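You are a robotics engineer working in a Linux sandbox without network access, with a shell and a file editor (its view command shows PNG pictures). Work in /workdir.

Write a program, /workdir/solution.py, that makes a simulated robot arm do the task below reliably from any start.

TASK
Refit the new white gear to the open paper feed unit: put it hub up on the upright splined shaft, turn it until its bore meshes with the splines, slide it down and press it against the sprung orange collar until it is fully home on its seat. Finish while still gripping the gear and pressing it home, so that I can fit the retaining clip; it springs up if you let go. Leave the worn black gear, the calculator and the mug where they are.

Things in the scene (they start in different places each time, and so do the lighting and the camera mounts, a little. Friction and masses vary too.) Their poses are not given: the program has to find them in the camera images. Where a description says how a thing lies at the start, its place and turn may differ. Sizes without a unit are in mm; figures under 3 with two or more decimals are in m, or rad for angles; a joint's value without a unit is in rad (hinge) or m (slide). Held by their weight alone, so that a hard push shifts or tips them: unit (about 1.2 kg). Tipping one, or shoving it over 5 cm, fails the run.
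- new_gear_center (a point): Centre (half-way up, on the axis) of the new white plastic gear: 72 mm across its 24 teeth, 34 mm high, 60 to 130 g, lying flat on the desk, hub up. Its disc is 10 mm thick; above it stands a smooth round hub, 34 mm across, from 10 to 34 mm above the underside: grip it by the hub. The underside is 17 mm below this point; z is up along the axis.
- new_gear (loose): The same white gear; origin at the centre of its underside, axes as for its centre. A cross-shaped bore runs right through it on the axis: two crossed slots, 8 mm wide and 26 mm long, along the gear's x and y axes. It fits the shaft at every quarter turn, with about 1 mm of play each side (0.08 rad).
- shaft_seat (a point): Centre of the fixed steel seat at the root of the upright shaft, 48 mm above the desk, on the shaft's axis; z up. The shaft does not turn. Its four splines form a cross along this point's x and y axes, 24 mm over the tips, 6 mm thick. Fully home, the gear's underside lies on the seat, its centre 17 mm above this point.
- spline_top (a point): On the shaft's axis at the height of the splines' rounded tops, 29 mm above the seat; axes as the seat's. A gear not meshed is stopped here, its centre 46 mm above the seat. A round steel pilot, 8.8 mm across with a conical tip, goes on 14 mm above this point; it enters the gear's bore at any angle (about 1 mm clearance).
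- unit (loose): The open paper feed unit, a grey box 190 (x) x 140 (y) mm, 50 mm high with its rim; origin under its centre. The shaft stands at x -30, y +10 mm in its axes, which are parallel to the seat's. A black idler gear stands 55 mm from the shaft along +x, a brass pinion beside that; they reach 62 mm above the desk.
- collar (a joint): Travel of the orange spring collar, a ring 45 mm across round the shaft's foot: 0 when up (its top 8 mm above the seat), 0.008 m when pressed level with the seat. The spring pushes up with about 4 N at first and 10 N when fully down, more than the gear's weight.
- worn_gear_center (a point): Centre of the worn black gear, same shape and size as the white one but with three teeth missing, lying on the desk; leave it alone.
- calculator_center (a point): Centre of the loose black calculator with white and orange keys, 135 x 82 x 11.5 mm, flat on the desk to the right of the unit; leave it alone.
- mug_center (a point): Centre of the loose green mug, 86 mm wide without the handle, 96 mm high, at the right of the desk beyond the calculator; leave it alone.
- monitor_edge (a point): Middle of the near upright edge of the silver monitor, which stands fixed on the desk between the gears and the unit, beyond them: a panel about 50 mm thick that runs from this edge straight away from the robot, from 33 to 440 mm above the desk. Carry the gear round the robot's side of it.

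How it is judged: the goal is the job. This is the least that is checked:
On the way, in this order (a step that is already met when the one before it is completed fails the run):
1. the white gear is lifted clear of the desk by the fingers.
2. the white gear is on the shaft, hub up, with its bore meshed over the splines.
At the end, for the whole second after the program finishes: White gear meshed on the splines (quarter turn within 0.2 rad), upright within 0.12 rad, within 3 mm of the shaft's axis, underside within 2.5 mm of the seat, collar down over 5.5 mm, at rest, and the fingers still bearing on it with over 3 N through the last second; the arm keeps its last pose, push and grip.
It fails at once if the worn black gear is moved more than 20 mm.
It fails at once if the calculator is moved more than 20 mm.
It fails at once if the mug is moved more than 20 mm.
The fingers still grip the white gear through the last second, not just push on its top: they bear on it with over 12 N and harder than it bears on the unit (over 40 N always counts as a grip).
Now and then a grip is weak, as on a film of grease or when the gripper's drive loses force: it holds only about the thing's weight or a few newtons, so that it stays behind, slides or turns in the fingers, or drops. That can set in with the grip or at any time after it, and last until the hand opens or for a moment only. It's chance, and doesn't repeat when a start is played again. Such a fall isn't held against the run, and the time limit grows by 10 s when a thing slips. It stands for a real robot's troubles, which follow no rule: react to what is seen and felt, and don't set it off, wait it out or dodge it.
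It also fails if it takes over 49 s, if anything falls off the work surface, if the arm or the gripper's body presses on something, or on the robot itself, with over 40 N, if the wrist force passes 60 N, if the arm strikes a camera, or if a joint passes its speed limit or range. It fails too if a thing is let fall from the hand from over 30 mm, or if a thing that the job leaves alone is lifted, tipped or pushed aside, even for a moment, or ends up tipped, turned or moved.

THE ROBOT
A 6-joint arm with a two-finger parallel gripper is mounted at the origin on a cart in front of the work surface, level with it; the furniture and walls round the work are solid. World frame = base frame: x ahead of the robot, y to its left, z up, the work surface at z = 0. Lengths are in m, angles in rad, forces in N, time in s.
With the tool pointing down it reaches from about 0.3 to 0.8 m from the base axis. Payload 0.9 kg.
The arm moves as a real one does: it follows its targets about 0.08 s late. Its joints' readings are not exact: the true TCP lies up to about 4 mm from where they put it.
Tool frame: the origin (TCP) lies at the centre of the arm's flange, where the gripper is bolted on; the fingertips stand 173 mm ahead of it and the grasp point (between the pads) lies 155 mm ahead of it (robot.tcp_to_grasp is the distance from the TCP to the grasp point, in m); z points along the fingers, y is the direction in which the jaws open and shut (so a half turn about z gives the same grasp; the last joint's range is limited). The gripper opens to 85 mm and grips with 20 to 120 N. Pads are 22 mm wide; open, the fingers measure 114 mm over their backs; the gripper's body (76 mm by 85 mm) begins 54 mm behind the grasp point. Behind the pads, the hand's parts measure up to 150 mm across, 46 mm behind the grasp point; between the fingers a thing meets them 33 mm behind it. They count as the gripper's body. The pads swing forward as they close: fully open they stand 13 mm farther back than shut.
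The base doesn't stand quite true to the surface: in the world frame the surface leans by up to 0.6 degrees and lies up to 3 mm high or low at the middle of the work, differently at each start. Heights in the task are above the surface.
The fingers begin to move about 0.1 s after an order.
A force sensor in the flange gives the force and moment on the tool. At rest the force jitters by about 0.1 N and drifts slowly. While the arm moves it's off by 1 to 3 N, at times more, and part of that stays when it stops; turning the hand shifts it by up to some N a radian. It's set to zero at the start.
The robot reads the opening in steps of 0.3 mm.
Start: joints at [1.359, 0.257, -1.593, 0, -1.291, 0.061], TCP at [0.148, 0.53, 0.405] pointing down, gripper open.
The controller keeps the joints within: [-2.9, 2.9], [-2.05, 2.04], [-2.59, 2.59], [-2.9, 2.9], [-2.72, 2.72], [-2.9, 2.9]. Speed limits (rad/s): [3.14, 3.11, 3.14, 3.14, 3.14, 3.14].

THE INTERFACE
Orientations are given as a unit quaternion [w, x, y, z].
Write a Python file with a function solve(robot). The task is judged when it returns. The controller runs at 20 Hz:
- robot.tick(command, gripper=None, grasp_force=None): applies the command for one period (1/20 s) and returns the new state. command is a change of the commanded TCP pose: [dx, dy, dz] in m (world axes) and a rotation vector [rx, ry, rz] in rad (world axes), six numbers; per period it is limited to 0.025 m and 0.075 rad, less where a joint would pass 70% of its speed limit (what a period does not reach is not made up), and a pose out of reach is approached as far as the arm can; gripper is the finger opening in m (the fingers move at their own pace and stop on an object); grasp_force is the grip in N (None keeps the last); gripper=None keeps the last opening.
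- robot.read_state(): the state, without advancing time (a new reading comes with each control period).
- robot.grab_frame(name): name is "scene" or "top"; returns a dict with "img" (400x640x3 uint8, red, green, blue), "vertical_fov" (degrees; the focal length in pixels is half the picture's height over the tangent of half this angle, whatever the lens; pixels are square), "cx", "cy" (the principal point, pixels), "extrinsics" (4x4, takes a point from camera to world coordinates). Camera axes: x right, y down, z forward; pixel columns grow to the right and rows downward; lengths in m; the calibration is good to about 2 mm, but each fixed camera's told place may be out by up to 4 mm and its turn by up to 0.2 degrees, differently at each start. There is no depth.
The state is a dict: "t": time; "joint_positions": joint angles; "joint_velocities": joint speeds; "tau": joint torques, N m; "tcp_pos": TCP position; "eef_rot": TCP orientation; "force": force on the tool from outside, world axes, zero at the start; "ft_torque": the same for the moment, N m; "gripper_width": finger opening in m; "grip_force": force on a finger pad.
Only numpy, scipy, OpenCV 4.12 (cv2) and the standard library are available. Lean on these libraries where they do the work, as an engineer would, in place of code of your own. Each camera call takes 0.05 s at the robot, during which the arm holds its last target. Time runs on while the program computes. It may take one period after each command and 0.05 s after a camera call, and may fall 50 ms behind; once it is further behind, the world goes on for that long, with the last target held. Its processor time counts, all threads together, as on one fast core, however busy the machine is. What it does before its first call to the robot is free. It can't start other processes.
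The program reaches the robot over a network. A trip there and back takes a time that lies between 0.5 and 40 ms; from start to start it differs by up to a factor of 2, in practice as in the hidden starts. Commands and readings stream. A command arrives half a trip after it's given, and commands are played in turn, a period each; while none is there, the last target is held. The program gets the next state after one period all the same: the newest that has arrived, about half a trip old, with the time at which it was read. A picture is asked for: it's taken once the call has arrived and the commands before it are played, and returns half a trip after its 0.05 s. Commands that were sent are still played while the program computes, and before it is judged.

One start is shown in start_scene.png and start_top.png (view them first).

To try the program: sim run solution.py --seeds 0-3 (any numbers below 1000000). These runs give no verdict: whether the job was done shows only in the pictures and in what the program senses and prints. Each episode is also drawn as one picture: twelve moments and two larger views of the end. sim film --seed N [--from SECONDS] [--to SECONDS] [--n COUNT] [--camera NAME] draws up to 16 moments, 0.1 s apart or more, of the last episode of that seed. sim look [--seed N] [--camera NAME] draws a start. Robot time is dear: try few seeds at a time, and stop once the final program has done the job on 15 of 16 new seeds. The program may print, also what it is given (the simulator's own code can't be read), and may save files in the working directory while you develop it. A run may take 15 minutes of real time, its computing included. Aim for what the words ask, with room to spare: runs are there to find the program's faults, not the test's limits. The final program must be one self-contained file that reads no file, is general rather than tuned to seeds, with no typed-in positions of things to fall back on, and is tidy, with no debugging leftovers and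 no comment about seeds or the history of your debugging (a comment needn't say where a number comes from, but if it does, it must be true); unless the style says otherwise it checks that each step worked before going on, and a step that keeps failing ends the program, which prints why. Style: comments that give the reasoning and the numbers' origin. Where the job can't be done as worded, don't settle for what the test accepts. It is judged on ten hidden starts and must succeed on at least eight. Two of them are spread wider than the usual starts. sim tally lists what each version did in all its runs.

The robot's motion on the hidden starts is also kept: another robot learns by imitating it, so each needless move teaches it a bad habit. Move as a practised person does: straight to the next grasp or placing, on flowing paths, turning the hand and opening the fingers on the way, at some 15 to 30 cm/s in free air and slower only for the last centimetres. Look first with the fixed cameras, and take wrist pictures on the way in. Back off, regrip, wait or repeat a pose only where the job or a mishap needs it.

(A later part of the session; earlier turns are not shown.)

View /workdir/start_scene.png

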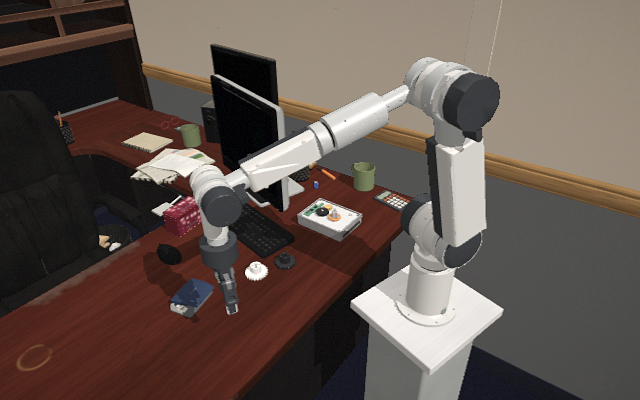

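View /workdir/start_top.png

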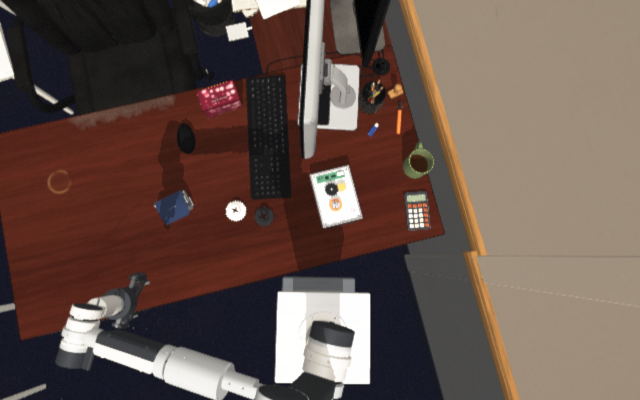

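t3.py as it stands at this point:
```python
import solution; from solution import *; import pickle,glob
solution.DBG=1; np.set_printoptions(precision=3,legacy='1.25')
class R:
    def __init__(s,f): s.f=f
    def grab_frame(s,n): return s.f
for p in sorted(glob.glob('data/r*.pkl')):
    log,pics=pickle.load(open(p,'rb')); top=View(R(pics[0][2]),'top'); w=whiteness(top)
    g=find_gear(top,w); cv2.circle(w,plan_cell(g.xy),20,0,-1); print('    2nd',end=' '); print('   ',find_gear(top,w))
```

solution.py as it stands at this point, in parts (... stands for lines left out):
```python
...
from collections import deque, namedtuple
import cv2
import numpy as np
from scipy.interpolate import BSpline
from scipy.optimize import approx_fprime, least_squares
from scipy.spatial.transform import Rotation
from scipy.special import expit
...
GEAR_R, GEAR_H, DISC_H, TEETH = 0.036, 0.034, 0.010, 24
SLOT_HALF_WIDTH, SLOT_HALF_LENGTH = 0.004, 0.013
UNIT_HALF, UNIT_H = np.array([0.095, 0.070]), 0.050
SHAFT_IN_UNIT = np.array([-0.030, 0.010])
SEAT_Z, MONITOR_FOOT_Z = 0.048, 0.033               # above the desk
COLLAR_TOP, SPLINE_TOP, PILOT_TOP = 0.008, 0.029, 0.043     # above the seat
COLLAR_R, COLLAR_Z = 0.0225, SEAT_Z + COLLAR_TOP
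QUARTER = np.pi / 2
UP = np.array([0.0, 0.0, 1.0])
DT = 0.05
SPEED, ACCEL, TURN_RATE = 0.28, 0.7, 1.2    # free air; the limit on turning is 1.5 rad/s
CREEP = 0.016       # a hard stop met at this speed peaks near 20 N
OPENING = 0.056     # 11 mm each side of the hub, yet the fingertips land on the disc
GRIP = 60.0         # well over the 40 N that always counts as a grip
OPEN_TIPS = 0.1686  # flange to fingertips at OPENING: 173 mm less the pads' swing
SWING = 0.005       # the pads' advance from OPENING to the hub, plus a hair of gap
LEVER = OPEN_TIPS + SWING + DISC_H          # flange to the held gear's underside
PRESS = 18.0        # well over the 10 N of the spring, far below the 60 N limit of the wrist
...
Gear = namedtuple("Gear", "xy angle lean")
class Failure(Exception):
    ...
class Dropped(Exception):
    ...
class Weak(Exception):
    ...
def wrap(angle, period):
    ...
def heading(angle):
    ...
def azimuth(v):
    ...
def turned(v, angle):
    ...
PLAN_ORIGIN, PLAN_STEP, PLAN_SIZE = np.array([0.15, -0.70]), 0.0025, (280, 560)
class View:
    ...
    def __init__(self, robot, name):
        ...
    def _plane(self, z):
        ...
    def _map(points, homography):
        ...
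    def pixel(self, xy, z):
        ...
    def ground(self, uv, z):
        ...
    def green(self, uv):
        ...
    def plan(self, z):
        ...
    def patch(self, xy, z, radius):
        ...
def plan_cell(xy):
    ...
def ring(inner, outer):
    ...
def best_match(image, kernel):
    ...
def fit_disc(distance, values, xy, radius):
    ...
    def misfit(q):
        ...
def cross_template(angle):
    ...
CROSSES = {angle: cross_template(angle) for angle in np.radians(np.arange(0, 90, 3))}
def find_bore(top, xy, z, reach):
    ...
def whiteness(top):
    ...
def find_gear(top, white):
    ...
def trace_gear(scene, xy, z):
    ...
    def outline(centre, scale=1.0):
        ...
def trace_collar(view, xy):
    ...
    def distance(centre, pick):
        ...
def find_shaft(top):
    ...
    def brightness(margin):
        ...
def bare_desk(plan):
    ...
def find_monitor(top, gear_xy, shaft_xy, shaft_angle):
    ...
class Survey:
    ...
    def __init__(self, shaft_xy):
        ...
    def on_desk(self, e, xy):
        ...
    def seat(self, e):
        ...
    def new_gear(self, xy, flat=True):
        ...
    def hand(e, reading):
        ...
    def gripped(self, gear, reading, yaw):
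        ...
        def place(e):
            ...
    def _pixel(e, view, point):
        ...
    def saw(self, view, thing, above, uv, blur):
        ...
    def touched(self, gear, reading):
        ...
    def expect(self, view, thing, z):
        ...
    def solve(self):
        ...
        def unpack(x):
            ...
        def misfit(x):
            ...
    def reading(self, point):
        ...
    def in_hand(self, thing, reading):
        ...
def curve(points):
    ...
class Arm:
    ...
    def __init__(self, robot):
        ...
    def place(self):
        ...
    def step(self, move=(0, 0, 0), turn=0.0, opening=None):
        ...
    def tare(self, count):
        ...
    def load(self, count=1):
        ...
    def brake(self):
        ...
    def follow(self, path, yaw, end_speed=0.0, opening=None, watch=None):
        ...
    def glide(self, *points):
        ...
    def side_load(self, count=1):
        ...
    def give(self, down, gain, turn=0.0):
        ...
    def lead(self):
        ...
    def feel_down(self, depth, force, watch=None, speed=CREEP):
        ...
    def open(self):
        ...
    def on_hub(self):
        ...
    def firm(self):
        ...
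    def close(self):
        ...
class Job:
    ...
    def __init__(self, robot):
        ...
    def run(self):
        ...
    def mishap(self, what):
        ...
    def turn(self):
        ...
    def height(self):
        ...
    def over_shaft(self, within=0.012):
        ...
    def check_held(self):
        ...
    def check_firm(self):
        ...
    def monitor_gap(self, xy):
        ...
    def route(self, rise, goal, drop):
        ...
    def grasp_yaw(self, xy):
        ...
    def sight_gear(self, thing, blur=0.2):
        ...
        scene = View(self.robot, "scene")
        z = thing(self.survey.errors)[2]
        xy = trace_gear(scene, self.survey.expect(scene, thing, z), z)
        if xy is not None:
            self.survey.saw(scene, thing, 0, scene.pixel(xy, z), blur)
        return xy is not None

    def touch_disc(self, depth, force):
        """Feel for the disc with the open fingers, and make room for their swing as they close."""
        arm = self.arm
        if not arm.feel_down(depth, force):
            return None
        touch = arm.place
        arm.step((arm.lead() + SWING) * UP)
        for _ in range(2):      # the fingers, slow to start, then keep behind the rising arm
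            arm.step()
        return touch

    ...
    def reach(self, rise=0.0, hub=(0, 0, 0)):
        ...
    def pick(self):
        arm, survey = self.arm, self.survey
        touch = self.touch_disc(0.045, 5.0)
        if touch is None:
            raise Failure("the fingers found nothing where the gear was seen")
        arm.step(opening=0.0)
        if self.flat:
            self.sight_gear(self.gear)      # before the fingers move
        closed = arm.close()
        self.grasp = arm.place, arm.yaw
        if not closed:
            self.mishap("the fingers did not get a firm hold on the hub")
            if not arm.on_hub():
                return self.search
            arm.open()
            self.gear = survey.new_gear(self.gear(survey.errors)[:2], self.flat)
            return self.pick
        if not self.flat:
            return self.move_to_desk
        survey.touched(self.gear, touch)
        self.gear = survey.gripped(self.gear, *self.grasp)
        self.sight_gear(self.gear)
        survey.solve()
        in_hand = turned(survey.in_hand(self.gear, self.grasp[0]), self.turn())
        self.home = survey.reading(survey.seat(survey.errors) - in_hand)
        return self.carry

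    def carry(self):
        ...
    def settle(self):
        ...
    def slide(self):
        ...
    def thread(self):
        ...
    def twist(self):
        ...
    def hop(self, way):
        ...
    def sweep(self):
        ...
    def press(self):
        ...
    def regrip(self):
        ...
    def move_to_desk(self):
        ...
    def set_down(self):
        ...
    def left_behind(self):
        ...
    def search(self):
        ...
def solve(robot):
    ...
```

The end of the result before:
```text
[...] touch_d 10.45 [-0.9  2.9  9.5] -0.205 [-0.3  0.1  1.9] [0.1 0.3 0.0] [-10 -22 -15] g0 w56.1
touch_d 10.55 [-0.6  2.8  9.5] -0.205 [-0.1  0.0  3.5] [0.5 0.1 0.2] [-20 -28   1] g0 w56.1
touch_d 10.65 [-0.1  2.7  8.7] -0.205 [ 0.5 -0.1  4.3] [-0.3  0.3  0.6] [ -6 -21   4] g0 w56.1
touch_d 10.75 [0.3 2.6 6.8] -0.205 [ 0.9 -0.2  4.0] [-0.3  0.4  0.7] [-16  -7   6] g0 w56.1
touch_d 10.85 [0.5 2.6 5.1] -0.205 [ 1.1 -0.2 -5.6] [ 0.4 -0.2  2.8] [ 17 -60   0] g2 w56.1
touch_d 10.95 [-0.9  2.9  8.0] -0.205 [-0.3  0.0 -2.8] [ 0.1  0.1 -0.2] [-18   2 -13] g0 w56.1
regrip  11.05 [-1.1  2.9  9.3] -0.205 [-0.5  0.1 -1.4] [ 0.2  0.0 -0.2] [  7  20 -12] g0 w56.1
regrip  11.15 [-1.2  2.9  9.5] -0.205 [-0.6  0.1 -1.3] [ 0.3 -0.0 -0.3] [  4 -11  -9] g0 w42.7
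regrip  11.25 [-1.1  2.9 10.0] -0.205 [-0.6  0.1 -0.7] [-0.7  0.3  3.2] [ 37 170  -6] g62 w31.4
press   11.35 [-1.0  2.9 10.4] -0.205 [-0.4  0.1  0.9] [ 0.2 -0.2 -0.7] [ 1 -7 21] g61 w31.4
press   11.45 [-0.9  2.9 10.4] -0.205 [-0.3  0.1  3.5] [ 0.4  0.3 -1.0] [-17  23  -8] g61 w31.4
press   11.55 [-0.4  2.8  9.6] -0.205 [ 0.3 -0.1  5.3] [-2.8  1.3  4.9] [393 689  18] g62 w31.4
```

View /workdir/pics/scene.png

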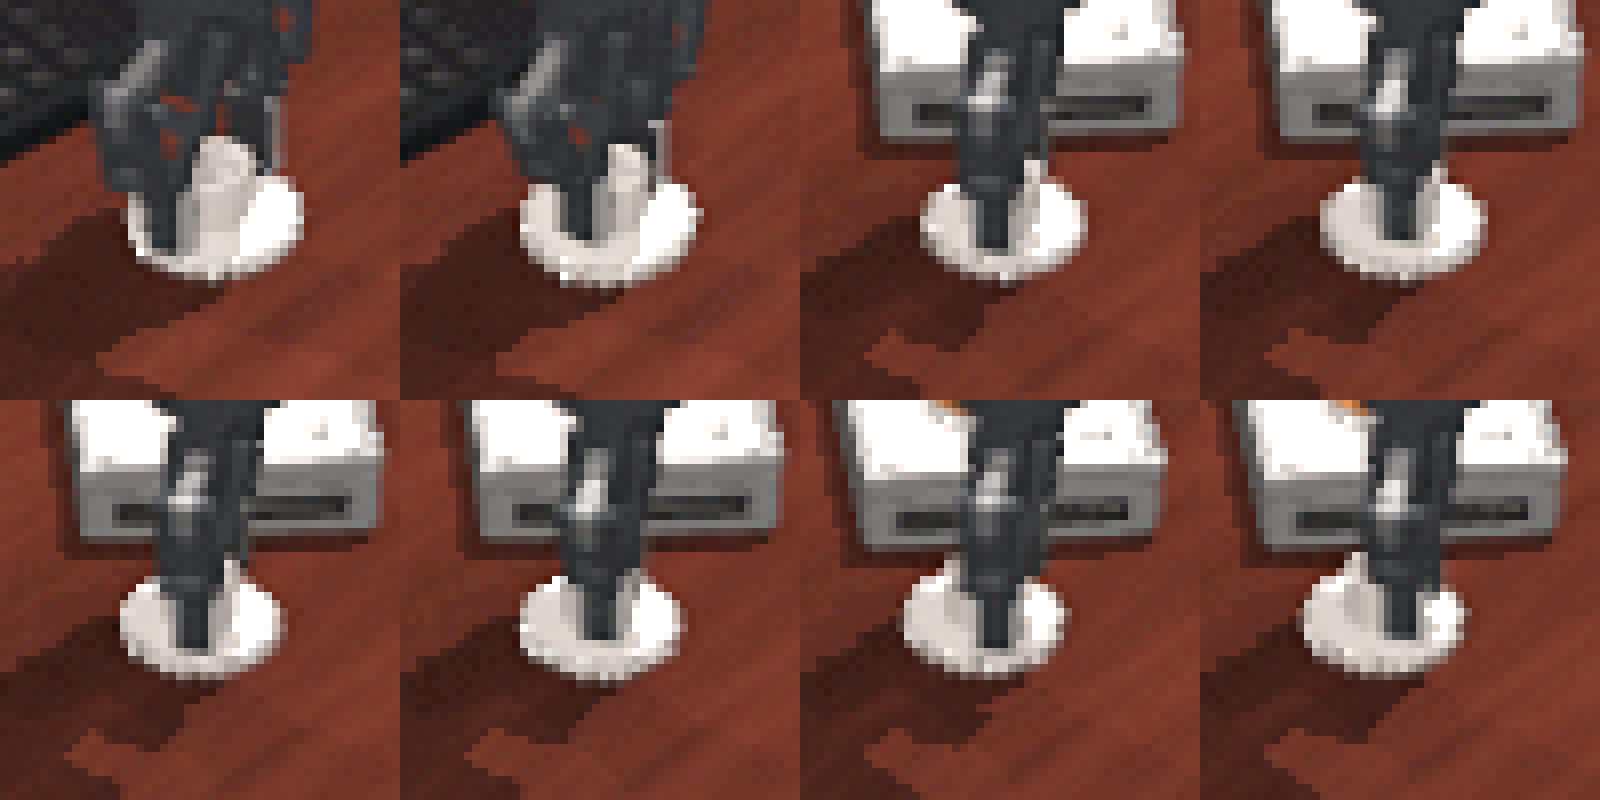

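```bash
cd /workdir; cat > t4.py <<'E'
from solution import *; import pickle,glob
from scipy.optimize import minimize
np.set_printoptions(precision=2,suppress=True,legacy='1.25')
class R:
    def __init__(s,f): s.f=f
    def grab_frame(s,n): return s.f
D=[]
for p in sorted(glob.glob('data/r*.pkl')):
    log,pics=pickle.load(open(p,'rb'))
    top=View(R(pics[0][2]),'top'); g=find_gear(top,whiteness(top)); u,ua=find_shaft(top); a=trace_collar(View(R(pics[1][2]),'scene'),u)
    sc=View(R(pics[3][2]),'scene'); xy=trace_gear(sc,g.xy+a-u,0); st=pics[3][3]
    yaw=azimuth(Rotation.from_quat(st['eef_rot'],scalar_first=True).apply([1,0,0]))
    uv,rgb=sc.patch(xy,0.015,0.04); axes=np.array([heading(yaw),heading(yaw+QUARTER)])
    zs=DISC_H+np.arange(0.030,-0.0001,-0.002)
    P=np.stack([(sc.ground(uv,z)-xy)@axes.T for z in zs])
    rad=np.hypot(P[...,0],P[...,1]); hub=(rad<0.017)&(zs<=GEAR_H)[:,None]
    keep=(rad[-1]<0.031)|((rad[zs<GEAR_H-0.003]<0.015).any(0))
    vis=~np.maximum.accumulate(hub,0)
    pr=[l for l in log if l[0]=='press']; plain=all(l[0] in('reach','touch_disc','pick','carry','settle','slide','press','') for l in log)
    D.append(dict(p=p,P=P[:,keep],vis=vis[:,keep],w=rgb[keep,1],zs=zs,phi=wrap(yaw+QUARTER-azimuth(sc.eye[:2]-xy),np.pi),yaw=yaw,turn=wrap(ua-g.angle,QUARTER),off=(pr[0][3]['tcp_pos']-pr[0][5])[:2]*1e3 if pr and plain else None,uv=uv[keep],img=sc.img))
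E_=np.arange(-.012,.0121,.001)
def match(d,q):
    w,r0,r1,z0,s=q; P=d['P']
    rad=expit((np.abs(P[...,1])-r0)/s)*expit((r1-np.abs(P[...,1]))/s)*d['vis']*expit((d['zs']-DISC_H-z0)/.001)[:,None]
    m=(expit((w-np.abs(P[None,...,0]-E_[:,None,None]))/s)*rad).max(1)
    m=m-m.mean(1,keepdims=True); o=np.minimum(d['w'],np.percentile(d['w'],60)); o=o.mean()-o
    c=m@o/np.linalg.norm(m,axis=1)/np.linalg.norm(o); i=np.clip(c.argmax(),1,len(c)-2); a,b,_=np.polyfit([-1,0,1],c[i-1:i+2],2)
    return E_[i]-b/2/a*.001,c.max()
r=minimize(lambda x:-np.mean([match(d,x*1e-3)[1] for d in D]),[7,22,31,1,1],method='Nelder-Mead',options=dict(maxfev=200,initial_simplex=np.array([7,22,31,1,1])+np.r_[np.zeros((1,5)),np.diag([2,-2,-2,2,.3])]))
print(r.x,r.fun)
out={}
for d in D:
    e,c=match(d,r.x*1e-3); out[d['p']]=e
    print(d['p'],'phi %4.0f e %5.1f c %.2f turn %5.2f'%(np.degrees(d['phi']),e*1e3,c,d['turn']),'pred',e*1e3*(heading(d['yaw']+d['turn'])-heading(d['yaw'])),'felt',d['off'])
pickle.dump(out,open('data/ep.pkl','wb'))
E
python3 t4.py
```

```text
[ 8.55  3.14 21.62 -5.58  1.56] -0.9191394978907329
data/r00466.pkl phi  -41 e   7.2 c 0.94 turn  0.58 pred [-2.52  3.31] felt [-0.36  0.14]
data/r05702.pkl phi  -36 e   4.1 c 0.91 turn  0.29 pred [-0.83  0.87] felt [0.09 0.09]
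data/r14134.pkl phi  -33 e   2.5 c 0.90 turn  0.31 pred [-0.41  0.64] felt None
data/r14419.pkl phi  -32 e   5.1 c 0.94 turn -0.67 pred [ 1.   -3.22] felt None
data/r19645.pkl phi  -17 e   7.9 c 0.89 turn -0.46 pred [ 2.09 -2.94] felt [ 0.58 -0.52]
data/r23781.pkl phi  -35 e   5.3 c 0.92 turn -0.58 pred [ 0.81 -2.91] felt [ 0.56 -0.42]
data/r31679.pkl phi  -36 e   6.9 c 0.92 turn  0.48 pred [-2.44  2.12] felt None
data/r35225.pkl phi  -25 e   5.9 c 0.95 turn  0.39 pred [-1.67  1.57] felt None
data/r51266.pkl phi  -35 e   5.2 c 0.94 turn -0.11 pred [ 0.29 -0.48] felt [-0.    2.07]
data/r53932.pkl phi  -45 e  10.7 c 0.89 turn -0.65 pred [-0.39 -6.84] felt [-1.08 -2.16]
data/r54351.pkl phi  -38 e   4.2 c 0.93 turn  0.57 pred [-1.33  1.98] felt [-1.33 -0.11]
data/r57663.pkl phi  -26 e   7.9 c 0.92 turn -0.53 pred [ 1.58 -3.78] felt None
data/r57843.pkl phi  -38 e   6.8 c 0.91 turn -0.15 pred [ 0.48 -0.91] felt [0.05 0.1 ]
data/r60064.pkl phi  -25 e   4.6 c 0.91 turn -0.11 pred [ 0.26 -0.43] felt [ 0.53 -1.06]
data/r65880.pkl phi  -31 e   3.2 c 0.93 turn  0.62 pred [-1.34  1.42] felt [0.04 0.07]
data/r67145.pkl phi  -31 e   8.9 c 0.92 turn  0.65 pred [-4.66  3.27] felt None
data/r67477.pkl phi  -21 e   5.4 c 0.93 turn  0.68 pred [-3.11  1.83] felt [-3.59  2.64]
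data/r70228.pkl phi  -22 e   1.0 c 0.84 turn  0.33 pred [-0.25  0.19] felt None
data/r75640.pkl phi  -37 e   6.7 c 0.93 turn  0.40 pred [-1.92  1.78] felt None
data/r78114.pkl phi  -29 e   6.7 c 0.94 turn  0.78 pred [-4.46  2.41] felt None
data/r78953.pkl phi  -37 e   6.3 c 0.91 turn -0.24 pred [ 0.64 -1.35] felt [0.02 0.11]
data/r86836.pkl phi  -32 e   7.2 c 0.94 turn -0.06 pred [ 0.24 -0.38] felt None
data/r93471.pkl phi  -21 e   6.0 c 0.90 turn -0.10 pred [ 0.38 -0.46] felt None
data/r96790.pkl phi  -27 e   7.2 c 0.95 turn -0.12 pred [ 0.43 -0.75] felt [ 0.01 -0.55]
```

```bash
cd /workdir; python3 - <<'E'
s=open('t4.py').read()
i=s.index("r=minimize"); j=s.index("out={}")
s=s[:i]+'''for r1 in (24,26,28,30,32):
  for w in (6,7,8):
    res=np.array([match(d,np.array([w,17,r1,0,1.3])*1e-3) for d in D]); print(r1,w,'e mean %.1f sd %.1f c %.3f'%(res[:,0].mean()*1e3,res[:,0].std()*1e3,res[:,1].mean()))
class r: x=np.array([7,17,28,0,1.3])
T=[]
for d in D[:12]:
    u,v=d['uv'].mean(0).astype(int); T.append(cv2.resize(d['img'][v-16:v+14,u-15:u+15,::-1],None,fx=12,fy=12,interpolation=cv2.INTER_NEAREST))
cv2.imwrite('pics/scene.png',np.vstack([np.hstack(T[i:i+4]) for i in (0,4,8)]))
'''+s[j:]
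open('t4.py','w').write(s)
E
python3 t4.py
```

View /workdir/pics/scene.png

```text
24 6 e mean 4.0 sd 2.1 c 0.768
24 7 e mean 4.1 sd 2.1 c 0.781
24 8 e mean 4.1 sd 2.1 c 0.784
26 6 e mean 3.4 sd 2.1 c 0.760
26 7 e mean 3.5 sd 2.1 c 0.767
26 8 e mean 3.5 sd 2.0 c 0.765
28 6 e mean 2.9 sd 2.1 c 0.742
28 7 e mean 2.9 sd 2.1 c 0.743
28 8 e mean 2.9 sd 2.1 c 0.737
30 6 e mean 2.3 sd 2.1 c 0.716
30 7 e mean 2.3 sd 2.1 c 0.713
30 8 e mean 2.3 sd 2.1 c 0.702
32 6 e mean 1.8 sd 2.2 c 0.689
32 7 e mean 1.8 sd 2.2 c 0.681
32 8 e mean 1.8 sd 2.2 c 0.667
data/r00466.pkl phi  -41 e   3.0 c 0.82 turn  0.58 pred [-1.05  1.37] felt [-0.36  0.14]
data/r05702.pkl phi  -36 e   0.9 c 0.73 turn  0.29 pred [-0.18  0.19] felt [0.09 0.09]
data/r14134.pkl phi  -33 e  -0.9 c 0.72 turn  0.31 pred [ 0.14 -0.23] felt None
data/r14419.pkl phi  -32 e   2.2 c 0.75 turn -0.67 pred [ 0.44 -1.4 ] felt None
data/r19645.pkl phi  -17 e   6.9 c 0.64 turn -0.46 pred [ 1.82 -2.56] felt [ 0.58 -0.52]
data/r23781.pkl phi  -35 e   2.0 c 0.77 turn -0.58 pred [ 0.31 -1.1 ] felt [ 0.56 -0.42]
data/r31679.pkl phi  -36 e   2.9 c 0.76 turn  0.48 pred [-1.05  0.91] felt None
data/r35225.pkl phi  -25 e   4.1 c 0.72 turn  0.39 pred [-1.15  1.09] felt None
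data/r51266.pkl phi  -35 e   1.9 c 0.76 turn -0.11 pred [ 0.1  -0.17] felt [-0.    2.07]
data/r53932.pkl phi  -45 e   5.1 c 0.83 turn -0.65 pred [-0.19 -3.28] felt [-1.08 -2.16]
data/r54351.pkl phi  -38 e   0.4 c 0.84 turn  0.57 pred [-0.12  0.18] felt [-1.33 -0.11]
data/r57663.pkl phi  -26 e   5.3 c 0.77 turn -0.53 pred [ 1.07 -2.57] felt None
data/r57843.pkl phi  -38 e   2.5 c 0.82 turn -0.15 pred [ 0.18 -0.34] felt [0.05 0.1 ]
data/r60064.pkl phi  -25 e   2.8 c 0.69 turn -0.11 pred [ 0.16 -0.27] felt [ 0.53 -1.06]
data/r65880.pkl phi  -31 e   0.3 c 0.72 turn  0.62 pred [-0.12  0.12] felt [0.04 0.07]
data/r67145.pkl phi  -31 e   5.5 c 0.78 turn  0.65 pred [-2.87  2.02] felt None
data/r67477.pkl phi  -21 e   3.8 c 0.67 turn  0.68 pred [-2.19  1.29] felt [-3.59  2.64]
data/r70228.pkl phi  -22 e  -1.9 c 0.54 turn  0.33 pred [ 0.49 -0.36] felt None
data/r75640.pkl phi  -37 e   2.8 c 0.79 turn  0.40 pred [-0.82  0.76] felt None
data/r78114.pkl phi  -29 e   4.2 c 0.74 turn  0.78 pred [-2.8   1.51] felt None
data/r78953.pkl phi  -37 e   2.3 c 0.81 turn -0.24 pred [ 0.23 -0.49] felt [0.02 0.11]
data/r86836.pkl phi  -32 e   4.1 c 0.80 turn -0.06 pred [ 0.14 -0.22] felt None
data/r93471.pkl phi  -21 e   4.4 c 0.63 turn -0.10 pred [ 0.28 -0.33] felt None
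data/r96790.pkl phi  -27 e   5.0 c 0.74 turn -0.12 pred [ 0.3  -0.52] felt [ 0.01 -0.55]
```

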